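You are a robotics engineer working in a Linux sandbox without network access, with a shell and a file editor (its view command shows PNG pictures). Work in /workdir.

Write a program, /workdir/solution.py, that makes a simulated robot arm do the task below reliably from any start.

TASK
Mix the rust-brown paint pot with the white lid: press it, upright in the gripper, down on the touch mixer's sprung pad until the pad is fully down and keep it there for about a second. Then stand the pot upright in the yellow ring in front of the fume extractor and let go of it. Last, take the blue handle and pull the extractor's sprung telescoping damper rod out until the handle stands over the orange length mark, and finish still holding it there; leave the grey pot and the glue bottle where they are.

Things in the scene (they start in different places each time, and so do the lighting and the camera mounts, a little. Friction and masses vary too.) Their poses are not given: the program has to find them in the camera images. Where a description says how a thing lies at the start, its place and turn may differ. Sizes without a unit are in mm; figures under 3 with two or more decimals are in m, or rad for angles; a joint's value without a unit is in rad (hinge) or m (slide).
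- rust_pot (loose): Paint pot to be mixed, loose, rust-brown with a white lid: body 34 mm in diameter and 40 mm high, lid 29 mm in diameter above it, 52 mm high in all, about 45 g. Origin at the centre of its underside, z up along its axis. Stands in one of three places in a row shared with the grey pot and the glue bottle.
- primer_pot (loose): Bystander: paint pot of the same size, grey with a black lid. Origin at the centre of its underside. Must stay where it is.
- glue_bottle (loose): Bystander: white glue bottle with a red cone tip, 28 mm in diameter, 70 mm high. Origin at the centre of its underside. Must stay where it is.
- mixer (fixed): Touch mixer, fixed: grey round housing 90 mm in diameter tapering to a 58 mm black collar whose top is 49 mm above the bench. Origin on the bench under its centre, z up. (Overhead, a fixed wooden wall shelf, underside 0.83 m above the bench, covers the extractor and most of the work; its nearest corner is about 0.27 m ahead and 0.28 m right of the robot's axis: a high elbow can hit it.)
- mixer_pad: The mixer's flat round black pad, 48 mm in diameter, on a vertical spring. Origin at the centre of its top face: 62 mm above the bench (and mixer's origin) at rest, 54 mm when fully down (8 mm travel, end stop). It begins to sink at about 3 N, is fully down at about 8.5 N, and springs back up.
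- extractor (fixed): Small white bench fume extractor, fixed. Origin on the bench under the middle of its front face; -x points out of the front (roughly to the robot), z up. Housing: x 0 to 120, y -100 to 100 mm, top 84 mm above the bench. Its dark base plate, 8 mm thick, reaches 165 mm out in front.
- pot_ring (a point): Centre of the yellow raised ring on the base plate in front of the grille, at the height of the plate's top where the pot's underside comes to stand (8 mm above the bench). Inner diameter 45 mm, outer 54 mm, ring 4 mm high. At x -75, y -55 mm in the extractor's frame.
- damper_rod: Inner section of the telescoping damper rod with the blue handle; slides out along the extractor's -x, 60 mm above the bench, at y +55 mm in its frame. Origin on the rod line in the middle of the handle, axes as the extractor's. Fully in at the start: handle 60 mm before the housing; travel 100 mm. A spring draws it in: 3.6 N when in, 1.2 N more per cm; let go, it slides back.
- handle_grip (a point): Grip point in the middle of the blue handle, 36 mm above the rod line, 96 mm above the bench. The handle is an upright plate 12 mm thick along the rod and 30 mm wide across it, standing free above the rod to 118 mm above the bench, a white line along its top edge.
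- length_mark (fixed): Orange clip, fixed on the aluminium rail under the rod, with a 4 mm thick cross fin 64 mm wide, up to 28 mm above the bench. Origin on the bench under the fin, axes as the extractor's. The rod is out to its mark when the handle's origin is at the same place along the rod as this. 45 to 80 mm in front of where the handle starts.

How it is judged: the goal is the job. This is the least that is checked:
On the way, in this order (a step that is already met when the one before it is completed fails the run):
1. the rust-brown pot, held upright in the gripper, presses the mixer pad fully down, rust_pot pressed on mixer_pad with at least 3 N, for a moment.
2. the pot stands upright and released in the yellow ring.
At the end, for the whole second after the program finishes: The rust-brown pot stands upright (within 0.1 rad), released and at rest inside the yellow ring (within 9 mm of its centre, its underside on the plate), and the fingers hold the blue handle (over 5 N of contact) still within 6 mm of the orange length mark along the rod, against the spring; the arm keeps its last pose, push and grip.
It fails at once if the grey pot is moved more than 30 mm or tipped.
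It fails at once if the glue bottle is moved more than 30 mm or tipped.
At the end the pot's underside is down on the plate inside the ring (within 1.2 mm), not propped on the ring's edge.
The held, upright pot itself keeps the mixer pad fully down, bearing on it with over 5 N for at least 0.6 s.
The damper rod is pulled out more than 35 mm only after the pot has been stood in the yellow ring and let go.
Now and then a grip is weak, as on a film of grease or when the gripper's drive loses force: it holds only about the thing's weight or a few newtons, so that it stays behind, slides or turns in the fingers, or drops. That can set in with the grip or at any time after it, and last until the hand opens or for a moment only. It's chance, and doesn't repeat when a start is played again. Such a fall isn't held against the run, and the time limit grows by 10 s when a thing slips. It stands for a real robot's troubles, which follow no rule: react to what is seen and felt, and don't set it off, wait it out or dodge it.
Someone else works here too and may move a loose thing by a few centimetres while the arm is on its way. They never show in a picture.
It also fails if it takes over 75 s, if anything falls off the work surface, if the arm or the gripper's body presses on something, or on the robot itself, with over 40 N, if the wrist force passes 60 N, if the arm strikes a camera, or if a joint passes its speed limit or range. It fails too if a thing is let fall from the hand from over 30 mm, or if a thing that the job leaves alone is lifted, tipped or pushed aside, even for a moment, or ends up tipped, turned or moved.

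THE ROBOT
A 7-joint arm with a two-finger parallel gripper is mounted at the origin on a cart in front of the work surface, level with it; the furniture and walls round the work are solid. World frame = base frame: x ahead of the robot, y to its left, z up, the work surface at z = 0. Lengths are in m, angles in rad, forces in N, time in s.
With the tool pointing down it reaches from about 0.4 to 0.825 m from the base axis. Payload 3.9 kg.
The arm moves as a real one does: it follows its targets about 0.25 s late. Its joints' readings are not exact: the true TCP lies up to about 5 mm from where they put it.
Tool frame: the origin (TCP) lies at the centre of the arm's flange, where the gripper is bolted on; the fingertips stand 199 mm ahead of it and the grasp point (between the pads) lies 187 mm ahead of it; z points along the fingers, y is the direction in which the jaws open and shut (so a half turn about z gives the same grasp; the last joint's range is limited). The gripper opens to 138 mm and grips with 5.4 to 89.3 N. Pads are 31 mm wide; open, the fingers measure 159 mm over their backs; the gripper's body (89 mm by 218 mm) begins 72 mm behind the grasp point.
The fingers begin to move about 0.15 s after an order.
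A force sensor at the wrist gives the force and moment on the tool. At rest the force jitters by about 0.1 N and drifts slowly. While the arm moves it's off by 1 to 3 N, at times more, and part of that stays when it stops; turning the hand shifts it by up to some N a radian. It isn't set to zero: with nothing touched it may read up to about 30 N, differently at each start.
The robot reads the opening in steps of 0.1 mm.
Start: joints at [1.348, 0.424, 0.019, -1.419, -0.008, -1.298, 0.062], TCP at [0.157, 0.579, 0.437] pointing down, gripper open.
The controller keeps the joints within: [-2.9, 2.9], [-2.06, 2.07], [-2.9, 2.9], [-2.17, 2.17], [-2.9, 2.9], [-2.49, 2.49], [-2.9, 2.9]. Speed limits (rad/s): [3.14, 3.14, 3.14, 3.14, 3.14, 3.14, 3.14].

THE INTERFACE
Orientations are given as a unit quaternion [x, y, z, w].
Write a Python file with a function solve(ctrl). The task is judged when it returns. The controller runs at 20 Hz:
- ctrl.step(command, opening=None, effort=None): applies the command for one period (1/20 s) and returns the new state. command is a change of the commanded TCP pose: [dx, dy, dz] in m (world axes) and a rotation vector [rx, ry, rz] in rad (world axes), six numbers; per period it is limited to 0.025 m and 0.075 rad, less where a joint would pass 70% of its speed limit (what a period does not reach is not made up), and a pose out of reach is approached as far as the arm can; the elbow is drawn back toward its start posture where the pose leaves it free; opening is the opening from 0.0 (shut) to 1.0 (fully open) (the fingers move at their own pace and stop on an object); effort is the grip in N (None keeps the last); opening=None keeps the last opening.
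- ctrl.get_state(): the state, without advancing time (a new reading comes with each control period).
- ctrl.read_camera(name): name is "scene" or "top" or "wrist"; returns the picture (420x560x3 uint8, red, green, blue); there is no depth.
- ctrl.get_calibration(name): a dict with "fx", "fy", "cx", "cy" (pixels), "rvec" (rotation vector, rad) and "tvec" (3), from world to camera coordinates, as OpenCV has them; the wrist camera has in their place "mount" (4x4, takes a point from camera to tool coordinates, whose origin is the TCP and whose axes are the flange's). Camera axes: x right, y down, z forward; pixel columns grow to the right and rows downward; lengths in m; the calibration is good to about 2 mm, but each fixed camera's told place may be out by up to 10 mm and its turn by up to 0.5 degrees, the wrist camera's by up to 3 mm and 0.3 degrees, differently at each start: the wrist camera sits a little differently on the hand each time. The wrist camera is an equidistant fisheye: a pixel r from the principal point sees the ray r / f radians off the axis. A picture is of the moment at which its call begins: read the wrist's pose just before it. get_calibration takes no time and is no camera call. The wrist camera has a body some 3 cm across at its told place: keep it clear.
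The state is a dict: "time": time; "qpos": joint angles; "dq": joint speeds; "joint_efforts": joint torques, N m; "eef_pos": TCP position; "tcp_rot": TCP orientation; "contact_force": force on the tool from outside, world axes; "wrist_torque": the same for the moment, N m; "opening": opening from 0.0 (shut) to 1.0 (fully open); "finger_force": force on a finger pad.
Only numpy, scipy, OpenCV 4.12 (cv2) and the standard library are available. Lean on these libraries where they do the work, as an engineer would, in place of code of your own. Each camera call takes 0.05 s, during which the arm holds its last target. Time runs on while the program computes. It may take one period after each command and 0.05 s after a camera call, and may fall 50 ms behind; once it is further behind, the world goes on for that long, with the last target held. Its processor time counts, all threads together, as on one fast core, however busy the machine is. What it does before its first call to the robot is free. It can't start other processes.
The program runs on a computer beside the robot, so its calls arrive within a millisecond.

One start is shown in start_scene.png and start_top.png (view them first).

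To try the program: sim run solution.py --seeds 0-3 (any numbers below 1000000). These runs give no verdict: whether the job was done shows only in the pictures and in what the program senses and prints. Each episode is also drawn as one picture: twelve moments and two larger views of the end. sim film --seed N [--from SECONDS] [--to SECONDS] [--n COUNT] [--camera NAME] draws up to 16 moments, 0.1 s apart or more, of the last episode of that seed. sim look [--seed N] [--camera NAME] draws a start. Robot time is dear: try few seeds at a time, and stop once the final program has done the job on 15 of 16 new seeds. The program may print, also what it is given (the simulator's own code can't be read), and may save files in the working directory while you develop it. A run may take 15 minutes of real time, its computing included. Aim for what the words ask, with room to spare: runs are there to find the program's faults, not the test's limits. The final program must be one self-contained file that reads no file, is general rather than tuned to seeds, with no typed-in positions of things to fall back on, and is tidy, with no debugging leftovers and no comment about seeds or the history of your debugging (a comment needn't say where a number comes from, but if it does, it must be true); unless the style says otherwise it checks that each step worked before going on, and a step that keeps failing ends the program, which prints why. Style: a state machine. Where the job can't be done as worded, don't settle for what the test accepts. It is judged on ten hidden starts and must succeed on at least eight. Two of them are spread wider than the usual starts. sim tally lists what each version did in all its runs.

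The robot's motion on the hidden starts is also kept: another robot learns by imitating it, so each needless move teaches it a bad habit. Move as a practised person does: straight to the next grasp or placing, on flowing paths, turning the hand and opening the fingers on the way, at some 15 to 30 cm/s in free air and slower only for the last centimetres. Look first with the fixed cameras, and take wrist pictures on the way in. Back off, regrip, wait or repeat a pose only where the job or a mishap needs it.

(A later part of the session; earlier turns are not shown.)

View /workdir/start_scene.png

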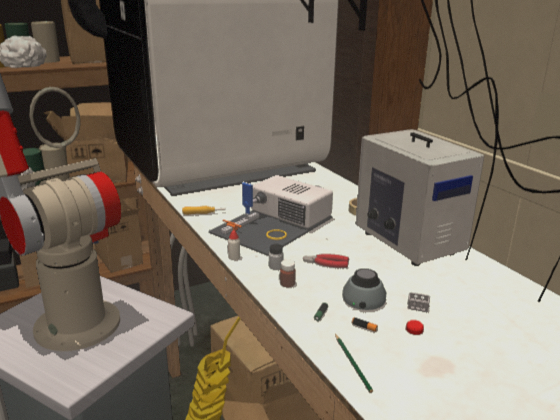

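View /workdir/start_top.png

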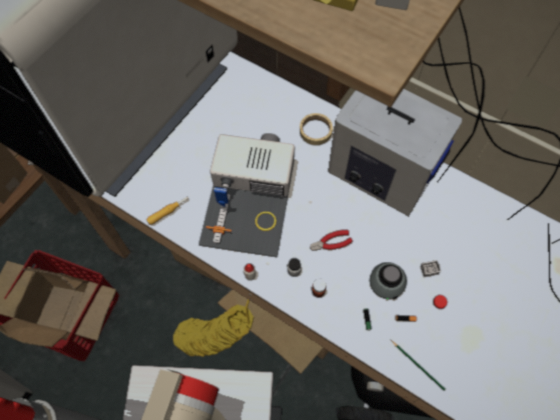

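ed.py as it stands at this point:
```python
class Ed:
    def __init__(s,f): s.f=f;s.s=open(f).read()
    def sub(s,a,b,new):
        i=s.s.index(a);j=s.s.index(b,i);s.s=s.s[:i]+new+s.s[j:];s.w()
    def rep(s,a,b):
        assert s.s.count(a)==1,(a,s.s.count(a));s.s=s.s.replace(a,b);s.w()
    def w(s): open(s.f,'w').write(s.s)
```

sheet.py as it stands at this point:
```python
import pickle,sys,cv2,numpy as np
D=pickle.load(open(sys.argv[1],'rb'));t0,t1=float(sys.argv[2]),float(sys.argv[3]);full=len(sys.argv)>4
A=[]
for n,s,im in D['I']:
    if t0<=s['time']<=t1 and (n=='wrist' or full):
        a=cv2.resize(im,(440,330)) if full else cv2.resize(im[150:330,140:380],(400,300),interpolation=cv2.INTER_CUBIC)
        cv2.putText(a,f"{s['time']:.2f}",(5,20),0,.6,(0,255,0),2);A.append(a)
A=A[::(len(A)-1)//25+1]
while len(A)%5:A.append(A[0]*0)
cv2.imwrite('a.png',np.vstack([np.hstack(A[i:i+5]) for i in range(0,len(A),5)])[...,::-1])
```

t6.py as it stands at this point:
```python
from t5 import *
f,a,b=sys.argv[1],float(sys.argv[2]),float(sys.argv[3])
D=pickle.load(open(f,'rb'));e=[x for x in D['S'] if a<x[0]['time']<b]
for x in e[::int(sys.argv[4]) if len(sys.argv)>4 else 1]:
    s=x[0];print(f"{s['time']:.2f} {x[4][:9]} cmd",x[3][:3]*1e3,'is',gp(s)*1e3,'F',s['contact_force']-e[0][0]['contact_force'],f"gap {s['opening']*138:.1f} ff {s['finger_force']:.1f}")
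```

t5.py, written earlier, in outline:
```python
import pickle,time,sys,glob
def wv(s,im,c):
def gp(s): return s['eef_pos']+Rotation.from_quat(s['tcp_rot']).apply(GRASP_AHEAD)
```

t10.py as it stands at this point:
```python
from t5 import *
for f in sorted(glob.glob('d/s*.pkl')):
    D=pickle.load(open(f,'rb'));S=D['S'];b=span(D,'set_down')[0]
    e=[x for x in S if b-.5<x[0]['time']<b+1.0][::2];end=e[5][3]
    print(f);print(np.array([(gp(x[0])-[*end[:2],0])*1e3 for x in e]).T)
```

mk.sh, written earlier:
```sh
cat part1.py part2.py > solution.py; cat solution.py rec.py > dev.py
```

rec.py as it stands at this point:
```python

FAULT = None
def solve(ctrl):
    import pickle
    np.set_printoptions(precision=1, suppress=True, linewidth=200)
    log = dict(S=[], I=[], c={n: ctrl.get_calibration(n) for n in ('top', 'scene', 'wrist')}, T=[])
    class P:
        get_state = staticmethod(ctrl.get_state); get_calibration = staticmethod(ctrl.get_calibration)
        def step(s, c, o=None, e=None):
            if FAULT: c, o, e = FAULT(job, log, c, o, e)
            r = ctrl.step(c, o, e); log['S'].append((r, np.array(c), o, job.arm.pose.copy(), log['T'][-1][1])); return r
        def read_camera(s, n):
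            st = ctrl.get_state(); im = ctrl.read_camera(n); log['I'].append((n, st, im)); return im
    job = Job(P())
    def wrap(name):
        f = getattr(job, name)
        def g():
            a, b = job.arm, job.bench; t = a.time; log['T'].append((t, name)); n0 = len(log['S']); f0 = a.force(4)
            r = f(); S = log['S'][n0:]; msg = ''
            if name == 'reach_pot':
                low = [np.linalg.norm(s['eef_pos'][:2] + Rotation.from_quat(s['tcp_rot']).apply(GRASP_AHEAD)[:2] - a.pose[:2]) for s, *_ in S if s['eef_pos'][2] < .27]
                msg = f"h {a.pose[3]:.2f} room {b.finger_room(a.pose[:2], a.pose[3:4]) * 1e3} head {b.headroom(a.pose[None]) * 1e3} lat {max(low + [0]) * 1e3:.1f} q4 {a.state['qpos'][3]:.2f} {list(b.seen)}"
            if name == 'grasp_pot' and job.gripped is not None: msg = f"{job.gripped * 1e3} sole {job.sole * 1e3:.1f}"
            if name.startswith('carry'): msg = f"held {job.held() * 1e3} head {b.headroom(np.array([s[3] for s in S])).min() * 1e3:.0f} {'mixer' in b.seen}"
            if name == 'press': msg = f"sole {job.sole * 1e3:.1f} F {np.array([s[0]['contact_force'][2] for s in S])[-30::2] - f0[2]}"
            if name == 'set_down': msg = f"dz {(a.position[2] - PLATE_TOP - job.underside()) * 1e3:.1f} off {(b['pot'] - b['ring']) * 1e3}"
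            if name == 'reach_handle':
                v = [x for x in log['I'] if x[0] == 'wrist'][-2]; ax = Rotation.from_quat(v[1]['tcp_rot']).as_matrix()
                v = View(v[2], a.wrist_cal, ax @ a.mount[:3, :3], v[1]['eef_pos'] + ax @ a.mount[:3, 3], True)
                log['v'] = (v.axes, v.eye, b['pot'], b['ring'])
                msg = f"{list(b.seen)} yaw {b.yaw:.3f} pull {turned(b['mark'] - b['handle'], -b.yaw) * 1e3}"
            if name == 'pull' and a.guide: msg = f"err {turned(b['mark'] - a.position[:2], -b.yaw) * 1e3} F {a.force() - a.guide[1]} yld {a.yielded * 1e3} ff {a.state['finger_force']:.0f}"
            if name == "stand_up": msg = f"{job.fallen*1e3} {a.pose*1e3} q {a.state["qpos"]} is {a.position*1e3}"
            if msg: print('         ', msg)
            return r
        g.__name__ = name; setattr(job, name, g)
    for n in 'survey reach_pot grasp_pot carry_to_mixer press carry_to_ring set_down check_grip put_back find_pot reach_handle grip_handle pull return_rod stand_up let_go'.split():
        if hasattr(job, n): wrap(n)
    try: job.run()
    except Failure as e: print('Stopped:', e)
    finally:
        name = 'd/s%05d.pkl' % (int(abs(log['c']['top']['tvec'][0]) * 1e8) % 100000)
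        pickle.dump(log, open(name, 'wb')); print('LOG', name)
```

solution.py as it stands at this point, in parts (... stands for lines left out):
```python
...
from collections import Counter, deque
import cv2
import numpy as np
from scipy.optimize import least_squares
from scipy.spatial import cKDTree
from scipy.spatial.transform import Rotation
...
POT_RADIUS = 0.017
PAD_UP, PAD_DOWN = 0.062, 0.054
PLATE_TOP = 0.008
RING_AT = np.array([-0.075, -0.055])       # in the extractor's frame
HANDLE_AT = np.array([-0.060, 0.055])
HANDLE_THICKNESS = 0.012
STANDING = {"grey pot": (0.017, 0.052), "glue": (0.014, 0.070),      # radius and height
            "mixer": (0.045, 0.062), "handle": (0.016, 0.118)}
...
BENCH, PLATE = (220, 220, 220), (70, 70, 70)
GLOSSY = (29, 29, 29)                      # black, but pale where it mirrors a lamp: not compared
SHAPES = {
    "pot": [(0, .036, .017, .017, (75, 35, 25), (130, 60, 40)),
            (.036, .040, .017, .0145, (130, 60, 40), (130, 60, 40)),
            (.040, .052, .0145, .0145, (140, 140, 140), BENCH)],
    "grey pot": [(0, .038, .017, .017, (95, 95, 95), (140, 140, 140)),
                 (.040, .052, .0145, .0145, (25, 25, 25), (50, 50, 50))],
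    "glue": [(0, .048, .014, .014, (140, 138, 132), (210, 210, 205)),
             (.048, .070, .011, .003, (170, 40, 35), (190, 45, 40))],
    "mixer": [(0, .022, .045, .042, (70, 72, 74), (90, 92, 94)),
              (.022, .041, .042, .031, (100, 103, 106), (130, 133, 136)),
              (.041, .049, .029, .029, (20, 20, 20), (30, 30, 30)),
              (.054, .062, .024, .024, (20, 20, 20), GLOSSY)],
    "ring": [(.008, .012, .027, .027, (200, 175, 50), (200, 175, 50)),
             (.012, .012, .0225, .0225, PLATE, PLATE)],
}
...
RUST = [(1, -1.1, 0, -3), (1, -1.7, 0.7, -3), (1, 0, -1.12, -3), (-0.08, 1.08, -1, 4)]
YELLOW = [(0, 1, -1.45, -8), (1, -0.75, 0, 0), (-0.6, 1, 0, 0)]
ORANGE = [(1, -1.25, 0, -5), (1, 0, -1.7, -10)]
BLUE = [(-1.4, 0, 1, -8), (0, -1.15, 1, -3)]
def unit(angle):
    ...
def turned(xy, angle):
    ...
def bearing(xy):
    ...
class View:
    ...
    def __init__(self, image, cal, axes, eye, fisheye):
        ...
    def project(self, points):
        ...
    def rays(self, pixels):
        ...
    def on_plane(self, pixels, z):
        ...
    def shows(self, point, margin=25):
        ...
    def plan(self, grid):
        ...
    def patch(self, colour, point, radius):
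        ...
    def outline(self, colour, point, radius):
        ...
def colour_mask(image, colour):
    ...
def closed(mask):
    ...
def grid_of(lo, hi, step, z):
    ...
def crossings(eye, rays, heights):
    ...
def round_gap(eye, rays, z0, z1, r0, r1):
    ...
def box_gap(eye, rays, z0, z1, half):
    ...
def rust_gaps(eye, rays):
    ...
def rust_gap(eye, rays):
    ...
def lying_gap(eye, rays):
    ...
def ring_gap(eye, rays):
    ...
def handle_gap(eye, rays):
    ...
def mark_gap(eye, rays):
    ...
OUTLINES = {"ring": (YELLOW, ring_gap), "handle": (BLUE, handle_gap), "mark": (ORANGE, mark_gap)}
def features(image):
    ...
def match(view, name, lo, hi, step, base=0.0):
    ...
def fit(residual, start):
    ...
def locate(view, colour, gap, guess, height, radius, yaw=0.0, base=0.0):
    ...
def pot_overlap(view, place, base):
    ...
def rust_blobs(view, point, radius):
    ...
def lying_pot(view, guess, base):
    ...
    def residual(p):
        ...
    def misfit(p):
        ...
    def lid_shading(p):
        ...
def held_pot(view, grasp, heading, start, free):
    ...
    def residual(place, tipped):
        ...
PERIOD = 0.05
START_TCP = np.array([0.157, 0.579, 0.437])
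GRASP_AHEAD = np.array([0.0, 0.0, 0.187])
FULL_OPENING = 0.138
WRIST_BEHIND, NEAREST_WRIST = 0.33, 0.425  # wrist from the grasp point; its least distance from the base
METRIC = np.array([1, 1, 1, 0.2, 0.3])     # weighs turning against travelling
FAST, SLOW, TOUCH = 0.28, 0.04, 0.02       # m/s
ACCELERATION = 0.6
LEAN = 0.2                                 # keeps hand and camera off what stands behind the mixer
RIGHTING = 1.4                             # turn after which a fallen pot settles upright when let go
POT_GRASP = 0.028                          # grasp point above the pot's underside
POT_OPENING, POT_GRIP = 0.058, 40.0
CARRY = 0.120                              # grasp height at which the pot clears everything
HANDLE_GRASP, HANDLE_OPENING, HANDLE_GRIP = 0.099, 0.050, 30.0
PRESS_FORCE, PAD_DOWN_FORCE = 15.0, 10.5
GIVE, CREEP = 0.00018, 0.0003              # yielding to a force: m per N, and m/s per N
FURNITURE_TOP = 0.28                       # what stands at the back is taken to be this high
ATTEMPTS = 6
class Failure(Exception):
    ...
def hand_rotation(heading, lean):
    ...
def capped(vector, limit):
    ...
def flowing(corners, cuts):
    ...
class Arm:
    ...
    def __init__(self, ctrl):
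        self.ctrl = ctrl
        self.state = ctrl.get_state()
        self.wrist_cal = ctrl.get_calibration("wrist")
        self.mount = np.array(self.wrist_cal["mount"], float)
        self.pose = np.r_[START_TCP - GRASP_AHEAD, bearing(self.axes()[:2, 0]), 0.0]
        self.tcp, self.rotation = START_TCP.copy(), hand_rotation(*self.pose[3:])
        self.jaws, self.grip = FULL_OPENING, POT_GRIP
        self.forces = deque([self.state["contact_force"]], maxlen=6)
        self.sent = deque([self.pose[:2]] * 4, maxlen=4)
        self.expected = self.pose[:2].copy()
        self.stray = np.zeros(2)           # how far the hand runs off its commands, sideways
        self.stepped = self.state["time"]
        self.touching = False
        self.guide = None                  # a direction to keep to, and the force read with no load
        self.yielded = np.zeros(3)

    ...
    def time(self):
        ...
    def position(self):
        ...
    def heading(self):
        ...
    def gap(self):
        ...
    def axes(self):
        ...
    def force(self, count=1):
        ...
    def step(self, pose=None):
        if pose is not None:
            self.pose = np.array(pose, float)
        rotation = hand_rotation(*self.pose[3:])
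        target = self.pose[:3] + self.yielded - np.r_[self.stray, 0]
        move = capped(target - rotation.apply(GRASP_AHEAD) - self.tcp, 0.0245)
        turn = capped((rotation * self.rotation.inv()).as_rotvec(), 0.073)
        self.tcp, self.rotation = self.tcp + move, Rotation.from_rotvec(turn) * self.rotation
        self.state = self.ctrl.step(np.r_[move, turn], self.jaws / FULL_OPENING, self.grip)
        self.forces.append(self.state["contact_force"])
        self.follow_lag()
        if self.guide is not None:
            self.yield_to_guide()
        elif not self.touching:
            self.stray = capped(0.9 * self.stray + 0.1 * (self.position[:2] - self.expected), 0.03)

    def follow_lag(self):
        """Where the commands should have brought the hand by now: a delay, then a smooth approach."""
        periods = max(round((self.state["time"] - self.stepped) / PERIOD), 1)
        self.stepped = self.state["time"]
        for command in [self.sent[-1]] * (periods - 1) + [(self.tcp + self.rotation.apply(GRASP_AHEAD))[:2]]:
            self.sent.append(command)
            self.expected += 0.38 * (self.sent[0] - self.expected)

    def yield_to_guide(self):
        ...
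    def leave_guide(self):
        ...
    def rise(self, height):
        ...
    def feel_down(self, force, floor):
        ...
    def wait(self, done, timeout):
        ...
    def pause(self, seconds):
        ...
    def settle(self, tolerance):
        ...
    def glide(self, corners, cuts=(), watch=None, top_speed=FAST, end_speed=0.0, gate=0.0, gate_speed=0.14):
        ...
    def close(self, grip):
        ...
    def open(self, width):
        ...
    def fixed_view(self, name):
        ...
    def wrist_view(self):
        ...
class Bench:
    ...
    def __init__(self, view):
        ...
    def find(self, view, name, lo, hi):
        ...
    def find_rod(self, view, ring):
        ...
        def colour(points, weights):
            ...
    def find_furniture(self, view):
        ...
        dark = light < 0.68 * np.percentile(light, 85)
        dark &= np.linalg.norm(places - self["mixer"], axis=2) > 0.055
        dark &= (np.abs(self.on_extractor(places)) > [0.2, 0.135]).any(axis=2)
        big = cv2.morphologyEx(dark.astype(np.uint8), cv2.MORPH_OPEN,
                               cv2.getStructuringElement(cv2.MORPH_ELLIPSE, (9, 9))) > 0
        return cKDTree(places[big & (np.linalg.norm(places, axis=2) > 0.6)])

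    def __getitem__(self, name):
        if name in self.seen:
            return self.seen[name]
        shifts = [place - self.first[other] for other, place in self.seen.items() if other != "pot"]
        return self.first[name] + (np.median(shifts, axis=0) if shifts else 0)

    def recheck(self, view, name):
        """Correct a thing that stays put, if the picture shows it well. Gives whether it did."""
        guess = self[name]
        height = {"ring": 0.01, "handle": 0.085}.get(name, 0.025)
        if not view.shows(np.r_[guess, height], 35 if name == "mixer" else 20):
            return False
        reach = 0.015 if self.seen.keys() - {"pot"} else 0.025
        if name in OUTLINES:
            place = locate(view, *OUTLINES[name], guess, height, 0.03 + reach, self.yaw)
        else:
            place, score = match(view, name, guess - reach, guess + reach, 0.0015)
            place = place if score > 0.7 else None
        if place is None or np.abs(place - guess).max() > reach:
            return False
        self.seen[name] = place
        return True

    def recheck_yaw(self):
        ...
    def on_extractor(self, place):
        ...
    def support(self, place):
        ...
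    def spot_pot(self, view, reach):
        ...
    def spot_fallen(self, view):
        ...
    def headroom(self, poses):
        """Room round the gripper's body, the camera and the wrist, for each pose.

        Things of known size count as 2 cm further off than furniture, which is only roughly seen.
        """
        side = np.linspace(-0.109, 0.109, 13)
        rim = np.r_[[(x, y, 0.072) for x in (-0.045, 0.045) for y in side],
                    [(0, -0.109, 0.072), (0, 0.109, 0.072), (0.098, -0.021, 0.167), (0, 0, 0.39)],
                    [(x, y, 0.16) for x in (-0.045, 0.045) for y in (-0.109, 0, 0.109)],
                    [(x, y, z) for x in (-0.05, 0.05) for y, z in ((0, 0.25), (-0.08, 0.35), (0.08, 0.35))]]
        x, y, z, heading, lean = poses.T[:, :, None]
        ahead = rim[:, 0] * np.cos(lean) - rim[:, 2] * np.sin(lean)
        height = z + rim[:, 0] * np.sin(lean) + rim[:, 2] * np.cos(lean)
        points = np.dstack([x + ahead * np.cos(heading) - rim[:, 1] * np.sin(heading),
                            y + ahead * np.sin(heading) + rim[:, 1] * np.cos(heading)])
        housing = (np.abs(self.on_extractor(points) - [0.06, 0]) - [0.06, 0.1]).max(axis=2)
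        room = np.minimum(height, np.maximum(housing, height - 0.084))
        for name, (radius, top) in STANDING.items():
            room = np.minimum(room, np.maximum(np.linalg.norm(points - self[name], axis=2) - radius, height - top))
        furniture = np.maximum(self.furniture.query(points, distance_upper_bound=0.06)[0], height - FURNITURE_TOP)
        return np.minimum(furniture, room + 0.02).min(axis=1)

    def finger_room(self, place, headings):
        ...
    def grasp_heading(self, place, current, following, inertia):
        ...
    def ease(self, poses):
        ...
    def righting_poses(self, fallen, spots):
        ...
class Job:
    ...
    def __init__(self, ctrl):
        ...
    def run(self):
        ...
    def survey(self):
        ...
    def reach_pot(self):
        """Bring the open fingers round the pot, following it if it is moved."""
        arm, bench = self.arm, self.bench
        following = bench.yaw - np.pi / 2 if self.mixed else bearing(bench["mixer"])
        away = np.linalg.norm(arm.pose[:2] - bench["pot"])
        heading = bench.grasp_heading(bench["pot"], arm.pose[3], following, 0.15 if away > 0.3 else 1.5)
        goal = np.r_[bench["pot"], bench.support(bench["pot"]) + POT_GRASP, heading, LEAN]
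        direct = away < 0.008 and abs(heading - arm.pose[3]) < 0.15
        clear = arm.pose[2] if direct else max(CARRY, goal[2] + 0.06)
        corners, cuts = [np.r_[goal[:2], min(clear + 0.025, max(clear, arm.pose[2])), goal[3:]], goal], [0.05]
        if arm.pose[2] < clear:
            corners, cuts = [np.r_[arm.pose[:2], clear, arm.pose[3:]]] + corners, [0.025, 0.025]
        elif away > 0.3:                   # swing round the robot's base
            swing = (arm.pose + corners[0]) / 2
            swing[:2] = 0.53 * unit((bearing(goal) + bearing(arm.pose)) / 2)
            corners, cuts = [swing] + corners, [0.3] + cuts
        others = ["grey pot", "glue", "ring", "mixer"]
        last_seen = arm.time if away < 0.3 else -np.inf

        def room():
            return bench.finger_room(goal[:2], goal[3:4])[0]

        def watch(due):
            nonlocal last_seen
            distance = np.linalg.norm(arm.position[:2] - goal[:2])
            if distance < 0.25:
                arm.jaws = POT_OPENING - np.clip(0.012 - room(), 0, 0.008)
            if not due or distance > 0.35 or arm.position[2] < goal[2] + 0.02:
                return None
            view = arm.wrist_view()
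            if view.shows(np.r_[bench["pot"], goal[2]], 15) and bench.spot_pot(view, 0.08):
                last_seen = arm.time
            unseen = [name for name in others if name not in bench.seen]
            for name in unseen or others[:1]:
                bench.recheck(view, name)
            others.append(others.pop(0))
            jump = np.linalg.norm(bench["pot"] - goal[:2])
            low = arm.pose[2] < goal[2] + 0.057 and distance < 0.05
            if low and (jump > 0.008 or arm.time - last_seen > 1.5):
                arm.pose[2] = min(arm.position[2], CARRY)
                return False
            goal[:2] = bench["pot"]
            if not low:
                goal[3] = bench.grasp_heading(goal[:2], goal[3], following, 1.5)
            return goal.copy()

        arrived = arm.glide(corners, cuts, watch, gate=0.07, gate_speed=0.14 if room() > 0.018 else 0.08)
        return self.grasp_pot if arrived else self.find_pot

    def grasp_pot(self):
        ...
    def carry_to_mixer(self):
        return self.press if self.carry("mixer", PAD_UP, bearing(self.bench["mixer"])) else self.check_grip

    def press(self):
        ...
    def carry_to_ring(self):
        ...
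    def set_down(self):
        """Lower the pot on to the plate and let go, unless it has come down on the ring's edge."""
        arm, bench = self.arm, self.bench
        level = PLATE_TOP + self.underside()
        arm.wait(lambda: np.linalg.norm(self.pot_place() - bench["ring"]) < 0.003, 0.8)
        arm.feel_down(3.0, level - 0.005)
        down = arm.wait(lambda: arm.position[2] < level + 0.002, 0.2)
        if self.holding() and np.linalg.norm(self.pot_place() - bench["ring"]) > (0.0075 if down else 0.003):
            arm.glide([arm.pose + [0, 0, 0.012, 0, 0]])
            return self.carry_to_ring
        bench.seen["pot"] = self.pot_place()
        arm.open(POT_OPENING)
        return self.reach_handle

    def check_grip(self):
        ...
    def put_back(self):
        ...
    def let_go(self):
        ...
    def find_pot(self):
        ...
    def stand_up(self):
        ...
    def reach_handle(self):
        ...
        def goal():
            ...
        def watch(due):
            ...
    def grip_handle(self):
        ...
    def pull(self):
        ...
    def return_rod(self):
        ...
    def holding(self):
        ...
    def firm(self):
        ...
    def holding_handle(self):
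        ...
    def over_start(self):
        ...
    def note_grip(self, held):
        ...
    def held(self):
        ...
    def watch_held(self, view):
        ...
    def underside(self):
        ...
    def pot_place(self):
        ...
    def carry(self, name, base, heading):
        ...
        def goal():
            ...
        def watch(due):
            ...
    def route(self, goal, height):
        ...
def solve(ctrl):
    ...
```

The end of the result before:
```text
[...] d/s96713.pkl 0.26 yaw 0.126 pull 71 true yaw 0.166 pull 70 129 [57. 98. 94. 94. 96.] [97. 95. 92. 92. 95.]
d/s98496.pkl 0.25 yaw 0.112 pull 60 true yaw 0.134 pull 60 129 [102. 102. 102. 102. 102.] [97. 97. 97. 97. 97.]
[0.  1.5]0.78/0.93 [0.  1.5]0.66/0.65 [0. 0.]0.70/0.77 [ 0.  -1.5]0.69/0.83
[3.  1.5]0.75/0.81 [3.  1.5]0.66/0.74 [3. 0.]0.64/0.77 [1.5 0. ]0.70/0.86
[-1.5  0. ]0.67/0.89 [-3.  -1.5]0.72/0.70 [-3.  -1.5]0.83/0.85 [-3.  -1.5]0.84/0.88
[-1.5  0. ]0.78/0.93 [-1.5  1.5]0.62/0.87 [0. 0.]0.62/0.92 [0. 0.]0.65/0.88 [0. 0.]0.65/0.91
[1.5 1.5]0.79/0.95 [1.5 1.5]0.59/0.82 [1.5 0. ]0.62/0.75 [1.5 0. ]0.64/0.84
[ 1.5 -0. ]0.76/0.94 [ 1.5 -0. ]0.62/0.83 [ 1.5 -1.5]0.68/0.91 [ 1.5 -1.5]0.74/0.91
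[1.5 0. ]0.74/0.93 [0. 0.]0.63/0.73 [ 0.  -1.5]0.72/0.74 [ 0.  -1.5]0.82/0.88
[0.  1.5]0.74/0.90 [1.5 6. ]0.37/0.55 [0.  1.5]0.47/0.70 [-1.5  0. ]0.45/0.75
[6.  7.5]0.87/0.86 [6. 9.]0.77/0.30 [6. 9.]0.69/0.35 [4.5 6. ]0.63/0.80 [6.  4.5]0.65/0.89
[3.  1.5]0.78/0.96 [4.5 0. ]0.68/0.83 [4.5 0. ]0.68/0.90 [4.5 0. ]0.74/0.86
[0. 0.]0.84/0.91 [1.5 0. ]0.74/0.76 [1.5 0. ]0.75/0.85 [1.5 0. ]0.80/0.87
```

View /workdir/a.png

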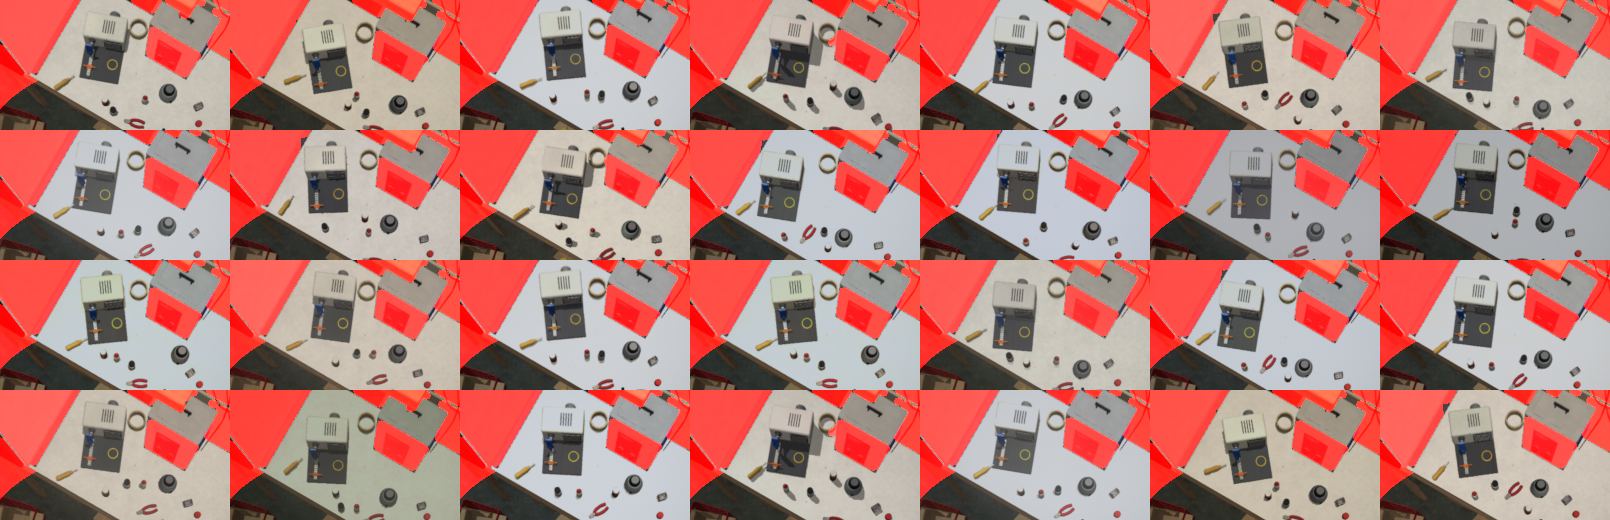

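```bash
cd /workdir; python3 - <<'E'
from ed import Ed
e=Ed('part2.py')
e.sub("    def __getitem__","    def recheck(",'''    def top_error(self):
        """How far the top camera's places are off, judged by the things that stay put."""
        shifts = [place - self.first[name] for name, place in self.seen.items() if name != "pot"]
        return np.median(shifts, axis=0) if shifts else np.zeros(2)

    def __getitem__(self, name):
        return self.seen[name] if name in self.seen else self.first[name] + self.top_error()

''')
e.rep('''        furniture = np.maximum(self.furniture.query(points, distance_upper_bound=0.06)[0], height - FURNITURE_TOP)
        return np.minimum(furniture, room + 0.02).min(axis=1)
''','''        furniture = self.furniture.query(points - self.top_error(), distance_upper_bound=0.06)[0]
        return np.minimum(np.maximum(furniture, height - FURNITURE_TOP), room + 0.02).min(axis=1)

    def press_heading(self):
        """Facing away from the base, or a little to one side if that leaves more room behind the mixer."""
        turns = np.arange(-0.4, 0.41, 0.05)
        poses = np.array([[*self["mixer"], PAD_DOWN + POT_GRASP, bearing(self["mixer"]) + turn, LEAN] for turn in turns])
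        return poses[(np.minimum(self.headroom(poses), 0.05) - 0.005 * np.abs(turns)).argmax(), 3]
''')
e.rep('if self.mixed else bearing(bench["mixer"])','if self.mixed else bench.press_heading()')
e.rep('PAD_UP, bearing(self.bench["mixer"]))','PAD_UP, self.bench.press_heading())')
e.rep("LEAN = 0.2  ","LEAN = 0.23 ")
E
sh mk.sh; python3 sheet.py d/s88532.pkl 32.5 40; python3 t6.py d/s88532.pkl 33 36 3
```

View /workdir/a.png

```text
33.05 carry_to_ cmd [632.7 -77.7  57.6] is [631.1 -84.   89.5] F [0. 0. 0.] gap 33.5 ff 40.0
33.25 carry_to_ cmd [631.9 -76.9  48.7] is [639.8 -75.3  67.6] F [0.5 0.9 0.7] gap 33.5 ff 40.0
33.40 set_down cmd [631.8 -76.8  45.2] is [637.8 -70.   55.9] F [-0.6  0.9  0. ] gap 33.5 ff 40.0
33.55 set_down cmd [631.8 -76.8  45.2] is [635.5 -68.7  49. ] F [-0.6  0.5 -0.4] gap 33.5 ff 40.0
33.70 set_down cmd [631.8 -76.8  45.2] is [633.4 -73.8  46.5] F [-0.4 -0.4 -0.2] gap 33.5 ff 40.0
33.85 set_down cmd [631.8 -76.8  43.2] is [631.8 -77.5  44.6] F [-0.9 -0.3 -0.9] gap 33.5 ff 40.0
34.00 set_down cmd [631.8 -76.8  40.2] is [631.1 -80.2  43. ] F [-1.  -0.2 -0.6] gap 33.5 ff 40.0
34.15 set_down cmd [631.8 -76.8  37.2] is [631.1 -81.   41.7] F [-1.2 -0.9 -0.4] gap 33.5 ff 40.0
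34.30 set_down cmd [631.8 -76.8  34.2] is [632.1 -76.9  40.2] F [-0.9 -0.4 -0.2] gap 33.5 ff 40.0
34.45 set_down cmd [631.8 -76.8  31.2] is [632.6 -74.   37.5] F [-0.9 -0.3 -0.4] gap 33.5 ff 40.0
34.60 set_down cmd [631.8 -76.8  32.4] is [632.8 -73.3  36.5] F [-0.7 -0.1 11.1] gap 33.5 ff 40.0
34.75 set_down cmd [631.8 -76.8  32.4] is [633.7 -72.3  33.7] F [ 1.8 -0.9 -3.1] gap 39.3 ff 0.0
34.90 reach_han cmd [631.8 -76.8  33.9] is [632.2 -72.1  31.9] F [-0.9 -0.1 -0.9] gap 57.0 ff 0.0
35.05 reach_han cmd [631.8 -76.8  47.4] is [632.4 -74.7  31.7] F [ 0.2  0.1 -1.1] gap 58.0 ff 0.0
35.20 reach_han cmd [631.8 -76.8  74.4] is [627.5 -76.8  36. ] F [-1.5 -0.8 -1.5] gap 58.0 ff 0.0
35.35 reach_han cmd [633.  -73.3 110. ] is [626.8 -78.8  57.3] F [-1.2 -0.7 -0.4] gap 58.0 ff 0.0
35.50 reach_han cmd [638.4 -57.8 131.6] is [630.1 -78.8  88.2] F [-0.2  0.3 -1.2] gap 58.0 ff 0.0
35.65 reach_han cmd [648.3 -29.3 139.6] is [634.7 -72.6 114.5] F [-0.7 -1.8 -0. ] gap 58.0 ff 0.0
35.85 reach_han cmd [661.6   8.8 142.5] is [646.7 -39.6 132.8] F [-0.5  0.2 -0.4] gap 58.0 ff 0.0
```

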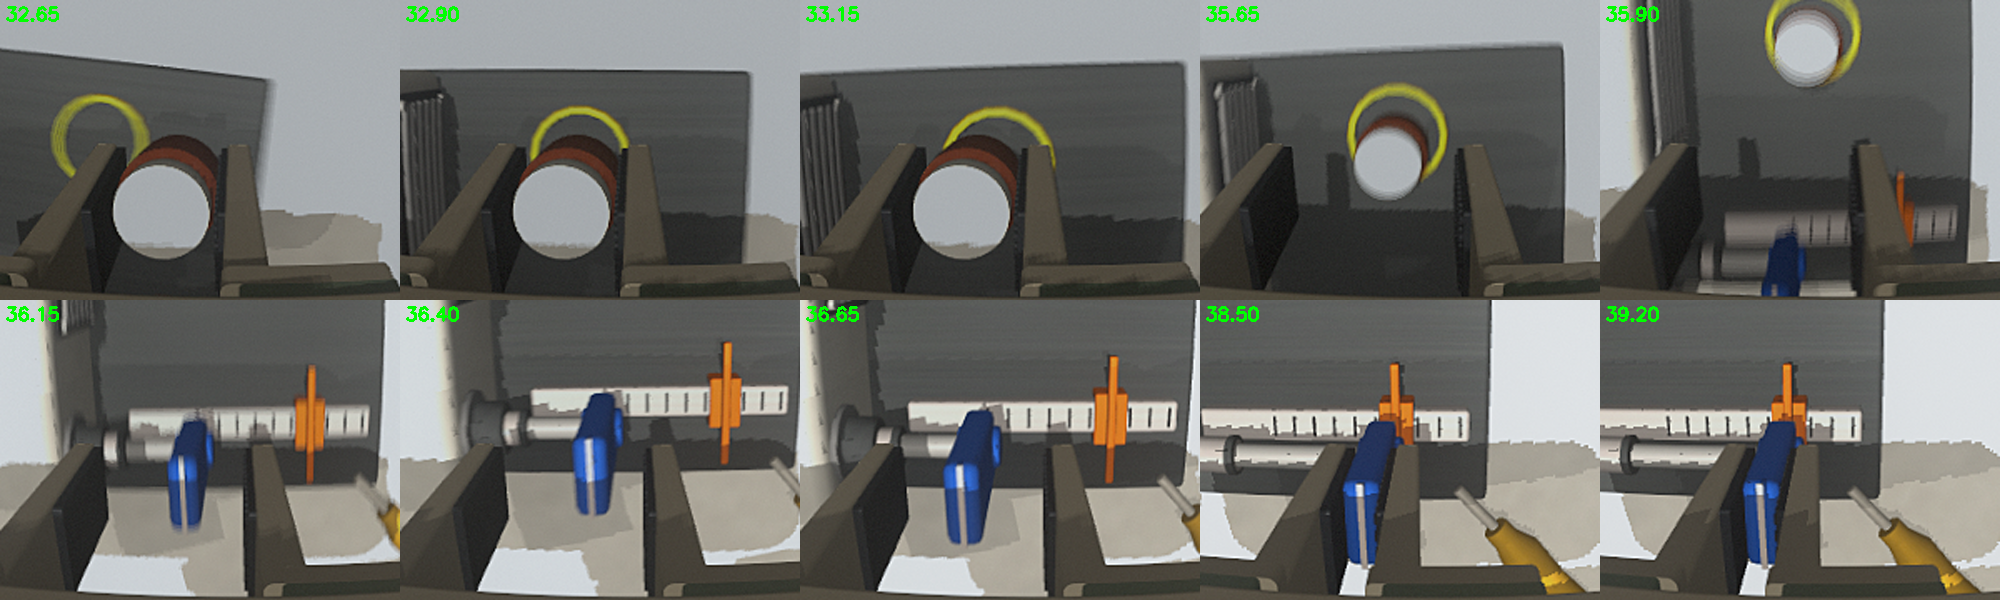

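```bash
cd /workdir; cat > t10.py <<'E'
from t5 import *
import os
for f in sorted(glob.glob('d/[rs]*.pkl'),key=os.path.getmtime):
    D=pickle.load(open(f,'rb'));S=D['S'];G=np.array([gp(x[0]) for x in S]);t=np.array([x[0]['time'] for x in S]);op=np.array([x[0]['opening']*138 for x in S])
    k=np.where((abs(op-33.5)<1)&(G[:,2]<.075)&(G[:,0]>.56)&(G[:,1]>-.2))[0]
    if not len(k):continue
    k=k[:36:2];tcp=START_TCP+np.cumsum([x[1][:3] for x in S],0)
    if len(S[0])>3: ref=np.array([S[i][3][:2] for i in k])
    else: ref=tcp[k,:2]+Rotation.from_quat(S[k[-1]][0]['tcp_rot']).apply(GRASP_AHEAD)[:2]
    e=(G[k,:2]-ref)*1e3;print(f,'dq1',round(S[k[5]][0]['dq'][0],2));print('  z',(G[k,2]*1e3).round());print('  x',e[:,0]);print('  y',e[:,1])
E
python3 t10.py
```

```text
d/r50641.pkl dq1 -0.03
  z [64. 56. 48. 45. 43. 42. 41. 39. 38. 37. 36. 35. 34. 34. 34.]
  x [ 1.6 -1.8 -2.7 -5.6 -4.7 -4.  -3.  -1.8 -1.7 -2.  -2.2 -2.3 -2.4 -2.4 -2.3]
  y [-1.9 -2.  -3.2 -8.1 -8.1 -7.5 -6.6 -5.4 -4.5 -4.1 -3.9 -3.8 -3.8 -3.9 -3.9]
d/r73488.pkl dq1 -0.01
  z [72. 58. 52. 49. 48. 47. 46. 44. 43. 42. 40. 39. 37. 36. 35. 34. 34.]
  x [-1.1  0.7 -4.7 -4.6 -3.3 -3.1 -2.9 -2.3 -2.  -1.7 -1.5 -2.1 -2.4 -2.6 -2.7 -3.3 -2.6]
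  y [ -0.5  -1.1  -7.7  -8.9  -9.9 -10.3  -7.1  -4.3  -1.9   0.1   0.6  -2.1  -4.1  -5.7  -6.8 -12.2 -12.1]
d/r71551.pkl dq1 -0.05
  z [71. 62. 52. 49. 47. 46. 45. 43. 42. 40. 39. 37. 36. 36. 36. 35.]
  x [ 4.1  2.7  0.2 -0.5 -2.5 -2.7 -2.8 -2.2 -1.8 -1.5 -1.1 -1.2 -1.5 -1.  -0.7 -0.6]
  y [ 0.7  0.1 -2.2 -3.4 -9.7 -9.9 -9.6 -6.6 -3.5 -1.   1.1  6.5  3.6 -0.1 -2.1 -3.1]
d/r96713.pkl dq1 -0.03
  z [65. 59. 54. 53. 51. 50. 48. 47. 46. 45. 44. 43. 41. 40. 39. 37. 37. 37.]
  x [-0.2  2.3  3.5  1.6  0.6  0.1  0.  -0.  -0.  -0.  -0.1 -0.2 -0.2 -0.3 -0.3 -0.3  0.1  0.5]
  y [ 2.4  1.4  0.8  0.3 -0.   0.   0.2  0.3  0.3  0.4  0.4  0.4  0.4  0.4  0.4  0.4  0.2 -0.1]
d/r98008.pkl dq1 -0.04
  z [72. 64. 54. 50. 49. 47. 46. 45. 44. 42. 41. 40. 38. 37. 37. 37.]
  x [-1.7  1.5  0.2 -0.7 -1.1 -3.2 -2.8 -2.5 -2.2 -1.9 -1.9 -1.9 -1.9 -1.9 -1.8 -1.8]
  y [-2.7 -2.2 -2.7 -3.6 -4.2 -9.1 -8.7 -7.8 -6.6 -5.3 -4.4 -4.1 -4.  -4.  -4.2 -4.1]
d/r26752.pkl dq1 -0.06
  z [73. 63. 53. 50. 49. 48. 46. 45. 43. 41. 40. 38. 37. 37. 37.]
  x [ 2.3  0.4 -0.8 -1.7 -3.8 -3.4 -2.9 -2.4 -2.2 -2.1 -1.9 -1.8 -1.5 -1.1 -1.1]
  y [  1.8  -0.   -2.6  -4.1 -10.2 -10.4 -10.2  -7.2  -4.4  -2.1  -0.3   0.2  -1.4  -1.7  -1.7]
d/r70402.pkl dq1 -0.03
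  z [75. 61. 55. 49. 48. 47. 45. 44. 43. 41. 40. 39. 38. 37. 35. 35. 35.]
  x [ 5.7  2.7  1.7  0.3  0.2 -0.3 -0.3 -0.3 -0.3 -0.3 -0.3 -0.2 -0.2 -0.2 -0.4 -0.   0. ]
  y [-0.7  0.6 -0.3 -0.6 -0.9 -0.8 -0.8 -0.8 -0.7 -0.7 -0.7 -0.6 -0.6 -0.7 -0.7 -1.  -1.1]
d/s33131.pkl dq1 -0.03
  z [73. 65. 54. 50. 48. 46. 44. 43. 43. 42. 42. 41. 40. 38. 37. 37. 37.]
  x [ 2.5  7.2  3.2  0.9 -0.5 -1.4 -1.7 -1.7 -1.3 -1.1 -0.3  0.2  0.4  0.5  0.6  0.7  0.7]
  y [-3.7 -1.7 -2.8 -3.6 -3.9 -3.7 -3.  -1.9 -0.5  0.5  0.9  1.   0.7  0.4  0.1 -0.1 -0.1]
d/s48264.pkl dq1 -0.03
  z [70. 62. 52. 48. 46. 44. 43. 42. 41. 39. 38. 37. 35. 35. 35.]
  x [ 3.1  5.2  1.6 -0.2 -1.1 -1.6 -1.7 -1.5 -1.1 -0.7 -0.3  0.1  0.3  0.3  0.3]
  y [-3.3 -1.8 -2.9 -3.4 -3.5 -3.  -2.  -1.1 -0.5 -0.1  0.   0.1  0.  -0.  -0.1]
d/s02720.pkl dq1 -0.01
  z [74. 65. 55. 50. 47. 46. 45. 44. 43. 42. 41. 40. 38. 36. 36.]
  x [ 0.7  4.7  5.2  0.4 -0.5 -1.1 -0.9 -0.8 -0.5 -0.1  0.2  0.6  0.2  0.4  0.9]
  y [-6.3 -4.6 -4.3 -4.  -3.9 -3.2 -2.1 -1.1 -0.5 -0.1  0.1  0.1  0.1 -0.1 -0.5]
d/s27634.pkl dq1 -0.03
  z [72. 63. 53. 49. 47. 46. 45. 44. 42. 41. 40. 38. 37. 37. 37.]
  x [ 6.3  4.3  1.1 -0.3 -0.8 -1.1 -1.2 -1.  -0.7 -0.3  0.   0.3  0.5  0.6  0.6]
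  y [-3.8 -2.9 -2.9 -3.3 -3.1 -2.3 -1.6 -1.  -0.6 -0.3 -0.1  0.   0.1 -0.  -0.1]
d/s20851.pkl dq1 -0.04
  z [74. 64. 54. 50. 47. 45. 43. 41. 39. 37. 37. 37.]
  x [ 5.   5.6  2.3  0.5 -0.2 -0.6 -0.7 -0.6 -0.4 -0.4 -0.3 -0.1]
  y [-2.9 -0.8 -0.8 -1.5 -1.8 -1.6 -1.2 -0.8 -0.4 -0.3 -0.3 -0.5]
d/s02518.pkl dq1 -0.04
  z [70. 59. 55. 52. 50. 47. 45. 43. 41. 39. 37. 35. 34. 34.]
  x [ 0.5  0.8  0.4  0.6  0.  -0.2 -0.4 -0.4 -0.4 -0.4 -0.3 -0.3  0.2  0.5]
  y [-1.4  1.8  3.1  3.4  1.8  0.6 -0.1 -0.4 -0.5 -0.4 -0.3 -0.2 -0.6 -0.8]
d/s98496.pkl dq1 -0.04
  z [73. 60. 53. 50. 48. 46. 44. 42. 41. 39. 38. 37. 37. 37.]
  x [7.6 7.6 4.6 3.9 3.1 2.2 1.4 0.9 0.6 0.6 0.6 0.7 1.4 1.6]
  y [-1.1  1.1  0.7  0.4 -0.  -0.2 -0.3 -0.4 -0.3 -0.2 -0.1 -0.1 -0.5 -0.7]
d/s26752.pkl dq1 -0.05
  z [73. 63. 53. 49. 47. 45. 43. 42. 44. 45. 45. 44. 43. 41. 40. 38. 37. 37.]
  x [ 6.7  5.3  3.4  2.5  1.6  0.5 -0.4 -0.7 -0.1  0.3  0.7  0.8  0.7  0.6  0.5  0.5  0.6  0.6]
  y [-1.6 -2.5 -4.6 -5.6 -6.2 -6.3 -6.  -5.  -3.7 -2.  -0.6  0.3  0.8  0.8  0.5  0.3  0.   0.1]
d/s96713.pkl dq1 -0.01
  z [68. 60. 54. 50. 48. 46. 45. 44. 43. 42. 41. 40. 39. 38. 37. 37.]
  x [7.9 4.4 3.6 2.6 2.  1.5 0.9 0.5 0.3 0.3 0.5 0.7 0.9 1.2 1.6 1.8]
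  y [-2.3 -2.7 -3.4 -3.7 -3.7 -3.1 -2.5 -1.9 -1.5 -1.1 -0.8 -0.6 -0.4 -0.3 -0.5 -0.6]
d/s40310.pkl dq1 -0.02
  z [71. 63. 52. 49. 47. 46. 45. 44. 44. 43. 42. 42. 41. 39. 37. 37.]
  x [ 3.6  7.   4.8  3.8  2.9  2.1  1.2  0.2 -0.4 -0.6 -0.5 -0.3  0.1  0.5  0.3  0.4]
  y [-3.8 -1.1  2.7  3.9  4.5  4.7  3.5  1.  -0.9 -2.3 -3.1 -3.5 -3.5 -2.9 -1.7 -1.6]
d/s88532.pkl dq1 -0.06
  z [68. 59. 53. 49. 47. 46. 45. 44. 43. 42. 41. 40. 37. 37. 36.]
  x [ 7.9  6.7  5.3  3.7  2.3  1.   0.1 -0.5 -0.7 -0.7  0.1  0.7  0.8  1.   1. ]
  y [ 1.6  5.3  8.   8.1  4.4  1.6 -0.8 -2.7 -4.1 -4.3 -1.3  1.   2.7  3.4  3.4]
```

```bash
cd /workdir; python3 - <<'E'
from ed import Ed
e=Ed('part2.py')
e.rep("0.9 * self.stray + 0.1 * (self","0.92 * self.stray + 0.08 * (self")
e.rep('''        self.state = self.ctrl.step(np.r_[move, turn], self.jaws / FULL_OPENING, self.grip)
''','''        before, then = self.position, self.state["time"]
        self.state = self.ctrl.step(np.r_[move, turn], self.jaws / FULL_OPENING, self.grip)
        self.velocity = (self.position - before) / max(self.state["time"] - then, PERIOD)
''')
e.rep('''        self.stepped = self.state["time"]
        self.touching''','''        self.stepped = self.state["time"]
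        self.velocity = np.zeros(3)
        self.touching''')
e.rep('''        arm.wait(lambda: np.linalg.norm(self.pot_place() - bench["ring"]) < 0.003, 0.8)
''','''
        def off_centre(ahead=0.0):
            return np.linalg.norm(self.pot_place() + ahead * arm.velocity[:2] - bench["ring"])

        arm.wait(lambda: off_centre() < 0.0045 and off_centre(0.25) < 0.003, 1.2)
''')
e.rep('''np.linalg.norm(self.pot_place() - bench["ring"]) > (0.0075''','off_centre() > (0.0075')
e=Ed('rec.py')
e.rep('''msg = f"{list(b.seen)} yaw''','''msg = f"pot {(b['pot']-b['ring'])*1e3} {len(b.seen)} yaw''')
e.rep("np.array([s[0]['contact_force'][2] for s in S])[-30::2]","np.array([s[0]['contact_force'][2] for s in S])[-22::3]")
E
sh mk.sh; F='drawn\|survey\|printed'; sim run dev.py --seeds 20-29 | grep -v "$F"
```

```text
seed 20: ran (19.21 s, 0.21 s of it while the program computed)
  peaks (forces smoothed over 0.04 s; joint_speed as a share of its limit): {'wrist_N': 24.24, 'joint_speed': 0.39}; upsets: ['rust_pot was moved 26 mm at 2.9 s']
      0.3 s  reach_pot
              h -1.34 room [66.9] head [76.6] lat 5.0 q4 -2.07 ['pot', 'ring', 'glue', 'grey pot']
      4.7 s  grasp_pot
              [  2.9  -0.  -28.8   0. ] sole 28.8
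      5.3 s  carry_to_mixer
              held [  2.9   0.1 -29.3   0. ] head 49 True
      7.6 s  press
              sole 29.0 F [ 7.7 17.4 20.4 23.5 22.7 19.4 18.4 18.8]
      9.9 s  carry_to_ring
              held [  3.   -0.  -28.8   0. ] head 37 True
     12.2 s  set_down
              dz -2.2 off [ 0.8 -0.9]
     13.5 s  reach_handle
              pot [ 1.  -0.4] 7 yaw 0.011 pull [-65.9   1.6]
     15.4 s  grip_handle
     15.9 s  pull
              err [0.7 0.9] F [11.3 -0.   1.1] yld [-0.   0.   2.7] ff 30
    LOG d/s01901.pkl
seed 21: ran (19.27 s, 0.23 s of it while the program computed)
  peaks (forces smoothed over 0.04 s; joint_speed as a share of its limit): {'wrist_N': 26.14, 'joint_speed': 0.42}
      0.3 s  reach_pot
              h -1.04 room [24.6] head [50.7] lat 5.3 q4 -2.06 ['pot', 'grey pot', 'glue', 'ring', 'mixer']
      5.0 s  grasp_pot
              [  1.6  -0.  -28.8   0. ] sole 28.8
      5.6 s  carry_to_mixer
              held [  1.6   0.1 -29.7   0. ] head 51 True
      7.5 s  press
              sole 28.9 F [ 7.8 19.5 25.7 21.8 18.1 18.6 17.9 17.3]
      9.7 s  carry_to_ring
              held [  1.8  -0.1 -28.9   0. ] head 42 True
     12.3 s  set_down
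              dz -2.3 off [ 0.7 -1.1]
     13.6 s  reach_handle
              pot [ 0.3 -0.1] 7 yaw -0.147 pull [-58.3   1.3]
     15.5 s  grip_handle
     16.0 s  pull
              err [-0.1  0.3] F [10.4 -0.3  1.4] yld [0.2 1.3 2.7] ff 30
    LOG d/s90431.pkl
seed 22: ran (19.07 s, 0.23 s of it while the program computed)
  peaks (forces smoothed over 0.04 s; joint_speed as a share of its limit): {'wrist_N': 29.45, 'joint_speed': 0.42}
      0.3 s  reach_pot
              h -0.74 room [38.4] head [37.8] lat 5.6 q4 -2.02 ['pot', 'glue', 'ring', 'grey pot', 'mixer']
      5.1 s  grasp_pot
              [  0.8  -0.  -28.7   0. ] sole 28.7
      5.7 s  carry_to_mixer
              held [  0.8   0.1 -29.4   0. ] head 39 True
      7.4 s  press
              sole 28.7 F [ 7.6 24.5 29.7 20.3 17.8 19.  17.9 17.1]
      9.7 s  carry_to_ring
              held [  0.9  -0.1 -29.1   0. ] head 42 True
     12.0 s  set_down
              dz -2.0 off [ 0.9 -1.2]
     13.4 s  reach_handle
              pot [ 0.5 -0.4] 7 yaw 0.063 pull [-63.4   1.9]
     15.2 s  grip_handle
     15.8 s  pull
              err [-0.1  1. ] F [11.3  0.8 -0. ] yld [-0.   0.2  1.6] ff 30
    LOG d/s77163.pkl
seed 23: ran (20.77 s, 0.22 s of it while the program computed)
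  peaks (forces smoothed over 0.04 s; joint_speed as a share of its limit): {'wrist_N': 27.64, 'joint_speed': 0.35}; upsets: ['rust_pot was moved 27 mm at 3.0 s']
      0.3 s  reach_pot
              h -1.20 room [15.4] head [55.8] lat 5.0 q4 -2.07 ['pot', 'grey pot', 'glue', 'ring']
      4.9 s  grasp_pot
              [  3.   -0.  -28.7   0. ] sole 28.7
      5.5 s  carry_to_mixer
              held [  3.    0.  -28.7   0. ] head 57 False
      5.6 s  check_grip
      5.8 s  let_go
      6.0 s  find_pot
      6.1 s  reach_pot
              h -1.20 room [16.] head [55.8] lat 2.6 q4 -2.08 ['pot', 'grey pot', 'glue', 'ring']
      6.2 s  grasp_pot
              [  0.3  -0.  -28.3   0. ] sole 28.3
      6.7 s  carry_to_mixer
              held [  0.3   0.  -28.4   0. ] head 52 True
      8.8 s  press
              sole 28.5 F [ 7.9 22.7 27.2 21.5 19.2 19.2 18.2 17.7]
     11.1 s  carry_to_ring
              held [  0.5  -0.1 -27.4   0. ] head 33 True
     13.6 s  set_down
              dz -2.3 off [0.3 0.1]
     15.2 s  reach_handle
              pot [0.  1.2] 7 yaw -0.141 pull [-58.    1.2]
     17.0 s  grip_handle
     17.6 s  pull
              err [ 1.5 -0.7] F [11.3 -0.4  2. ] yld [0.  0.1 2.7] ff 30
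    LOG d/s18066.pkl
seed 24: ran (21.08 s, 0.23 s of it while the program computed)
  peaks (forces smoothed over 0.04 s; joint_speed as a share of its limit): {'wrist_N': 15.5, 'joint_speed': 0.45}; upsets: ['rust_pot was moved 35 mm at 3.2 s']
      0.3 s  reach_pot
              h 1.13 room [46.2] head [45.8] lat 4.2 q4 -2.01 ['glue', 'ring', 'pot', 'grey pot']
      5.1 s  grasp_pot
              [ -0.8   0.  -28.7   0. ] sole 28.7
      5.7 s  carry_to_mixer
              held [ -0.8   1.8 -29.1   0. ] head 47 True
      8.3 s  press
              sole 28.9 F [ 8.2 16.8 11.6 10.9 12.3 12.8 12.8 13. ]
     10.6 s  carry_to_ring
              held [ -0.8   1.8 -29.    0. ] head 42 True
     13.1 s  set_down
              dz -3.2 off [1.3 4.4]
     15.4 s  reach_handle
              pot [1.9 4.1] 7 yaw 0.012 pull [-59.5   1.9]
     17.3 s  grip_handle
     17.8 s  pull
              err [0.3 0.9] F [10.9  0.5  1.6] yld [-0.   0.6  2.9] ff 30
    LOG d/s78487.pkl
seed 25: ran (19.18 s, 0.18 s of it while the program computed)
  peaks (forces smoothed over 0.04 s; joint_speed as a share of its limit): {'wrist_N': 28.19, 'joint_speed': 0.43}
      0.2 s  reach_pot
              h -0.71 room [38.4] head [55.8] lat 6.2 q4 -2.02 ['pot', 'ring', 'grey pot', 'mixer']
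      5.1 s  grasp_pot
              [  0.7   0.  -28.7   0. ] sole 28.7
      5.7 s  carry_to_mixer
              held [  0.7   0.1 -29.2   0. ] head 57 True
      7.3 s  press
              sole 28.8 F [ 8.1 23.5 28.6 18.9 17.1 18.5 17.2 16.8]
      9.5 s  carry_to_ring
              held [  0.8  -0.1 -28.7   0. ] head 42 True
     11.9 s  set_down
              dz -2.0 off [ 0.8 -1.1]
     13.3 s  reach_handle
              pot [ 0.9 -0.5] 6 yaw -0.040 pull [-79.5   1.5]
     15.1 s  grip_handle
     15.7 s  pull
              err [0.  0.1] F [13.4  1.2 -0.8] yld [0.1 1.6 0.8] ff 30
    LOG d/s15828.pkl
seed 26: ran (19.23 s, 0.23 s of it while the program computed)
  peaks (forces smoothed over 0.04 s; joint_speed as a share of its limit): {'wrist_N': 26.83, 'joint_speed': 0.42}
      0.3 s  reach_pot
              h -0.80 room [68.5] head [55.8] lat 9.6 q4 -1.94 ['pot', 'grey pot', 'ring', 'glue', 'mixer']
      5.4 s  grasp_pot
              [ -0.6   0.  -28.4   0. ] sole 28.4
      6.0 s  carry_to_mixer
              held [ -0.6   0.1 -28.8   0. ] head 57 True
      7.6 s  press
              sole 28.4 F [ 7.6 20.1 23.9 25.6 19.3 18.4 18.2 17.9]
      9.8 s  carry_to_ring
              held [ -0.5  -0.  -28.4   0. ] head 41 True
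     12.2 s  set_down
              dz -2.3 off [ 0.9 -0.5]
     13.7 s  reach_handle
              pot [1.2 0.7] 7 yaw 0.080 pull [-51.1   2. ]
     15.5 s  grip_handle
     16.0 s  pull
              err [0.7 0.4] F [9.9 0.6 1. ] yld [ 0.  -0.2  2.4] ff 30
    LOG d/s05029.pkl
seed 27: ran (20.87 s, 0.22 s of it while the program computed)
  peaks (forces smoothed over 0.04 s; joint_speed as a share of its limit): {'wrist_N': 13.78, 'joint_speed': 0.47}; upsets: ['rust_pot was moved 32 mm at 3.6 s']
      0.3 s  reach_pot
              h 0.27 room [46.1] head [66.4] lat 8.0 q4 -2.06 ['grey pot', 'glue', 'ring', 'mixer', 'pot']
      6.1 s  grasp_pot
              [ -1.9  -0.  -28.6   0. ] sole 28.6
      6.7 s  carry_to_mixer
              held [ -1.9  -0.1 -28.8   0. ] head 68 True
      8.6 s  press
              sole 26.2 F [10.  11.7 12.2 12.4 12.8 13.2 13.2 13.5]
     11.5 s  carry_to_ring
              held [ -1.3  -0.1 -26.6   0. ] head 39 True
     14.0 s  set_down
              dz -2.9 off [ 1.2 -0.8]
     15.3 s  reach_handle
              pot [1.  0.2] 7 yaw -0.060 pull [-47.4   1.8]
     17.2 s  grip_handle
     17.7 s  pull
              err [0.2 1.6] F [9.5 0.9 1.8] yld [0.  0.8 2.5] ff 30
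    LOG d/s80691.pkl
seed 28: ran (19.54 s, 0.24 s of it while the program computed)
  peaks (forces smoothed over 0.04 s; joint_speed as a share of its limit): {'wrist_N': 23.84, 'joint_speed': 0.4}
      0.3 s  reach_pot
              h -1.30 room [48.7] head [37.8] lat 5.5 q4 -2.04 ['pot', 'glue', 'grey pot', 'ring']
      4.8 s  grasp_pot
              [  2.4   0.  -28.8   0. ] sole 28.8
      5.4 s  carry_to_mixer
              held [  2.4   0.1 -32.5   0. ] head 39 True
      7.7 s  press
              sole 32.1 F [ 7.9 18.7 21.3 23.3 22.3 19.4 18.5 18.9]
      9.9 s  carry_to_ring
              held [  2.7  -0.2 -31.7   0. ] head 44 True
     12.5 s  set_down
              dz -1.8 off [ 0.4 -1.3]
     13.7 s  reach_handle
              pot [ 0.9 -0.6] 7 yaw -0.166 pull [-77.8   1.8]
     15.5 s  grip_handle
     16.1 s  pull
              err [0.3 1.3] F [13.5 -1.3  0.4] yld [0.  0.3 1.9] ff 30
    LOG d/s83932.pkl
seed 29: ran (19.02 s, 0.22 s of it while the program computed)
  peaks (forces smoothed over 0.04 s; joint_speed as a share of its limit): {'wrist_N': 24.88, 'joint_speed': 0.41}
      0.3 s  reach_pot
              h -0.61 room [15.4] head [48.1] lat 2.2 q4 -2.05 ['pot', 'grey pot', 'glue', 'ring', 'mixer']
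      5.2 s  grasp_pot
              [  0.   -0.  -28.7   0. ] sole 28.7
      5.8 s  carry_to_mixer
              held [  0.   -0.  -28.8   0. ] head 48 True
      7.7 s  press
              sole 32.1 F [ 6.9 20.9 23.7 17.7 17.8 17.9 17.3 16.9]
      9.8 s  carry_to_ring
              held [  0.2  -0.2 -31.2   0. ] head 45 True
     12.3 s  set_down
              dz -3.5 off [ 0.9 -1.6]
     13.3 s  reach_handle
              pot [ 0.6 -0.6] 7 yaw -0.077 pull [-75.6   1.4]
     15.1 s  grip_handle
     15.7 s  pull
              err [-0.1  0.9] F [12.6  0.6 -0.4] yld [0.1 1.2 1.3] ff 30
    LOG d/s49350.pkl
10 run
```

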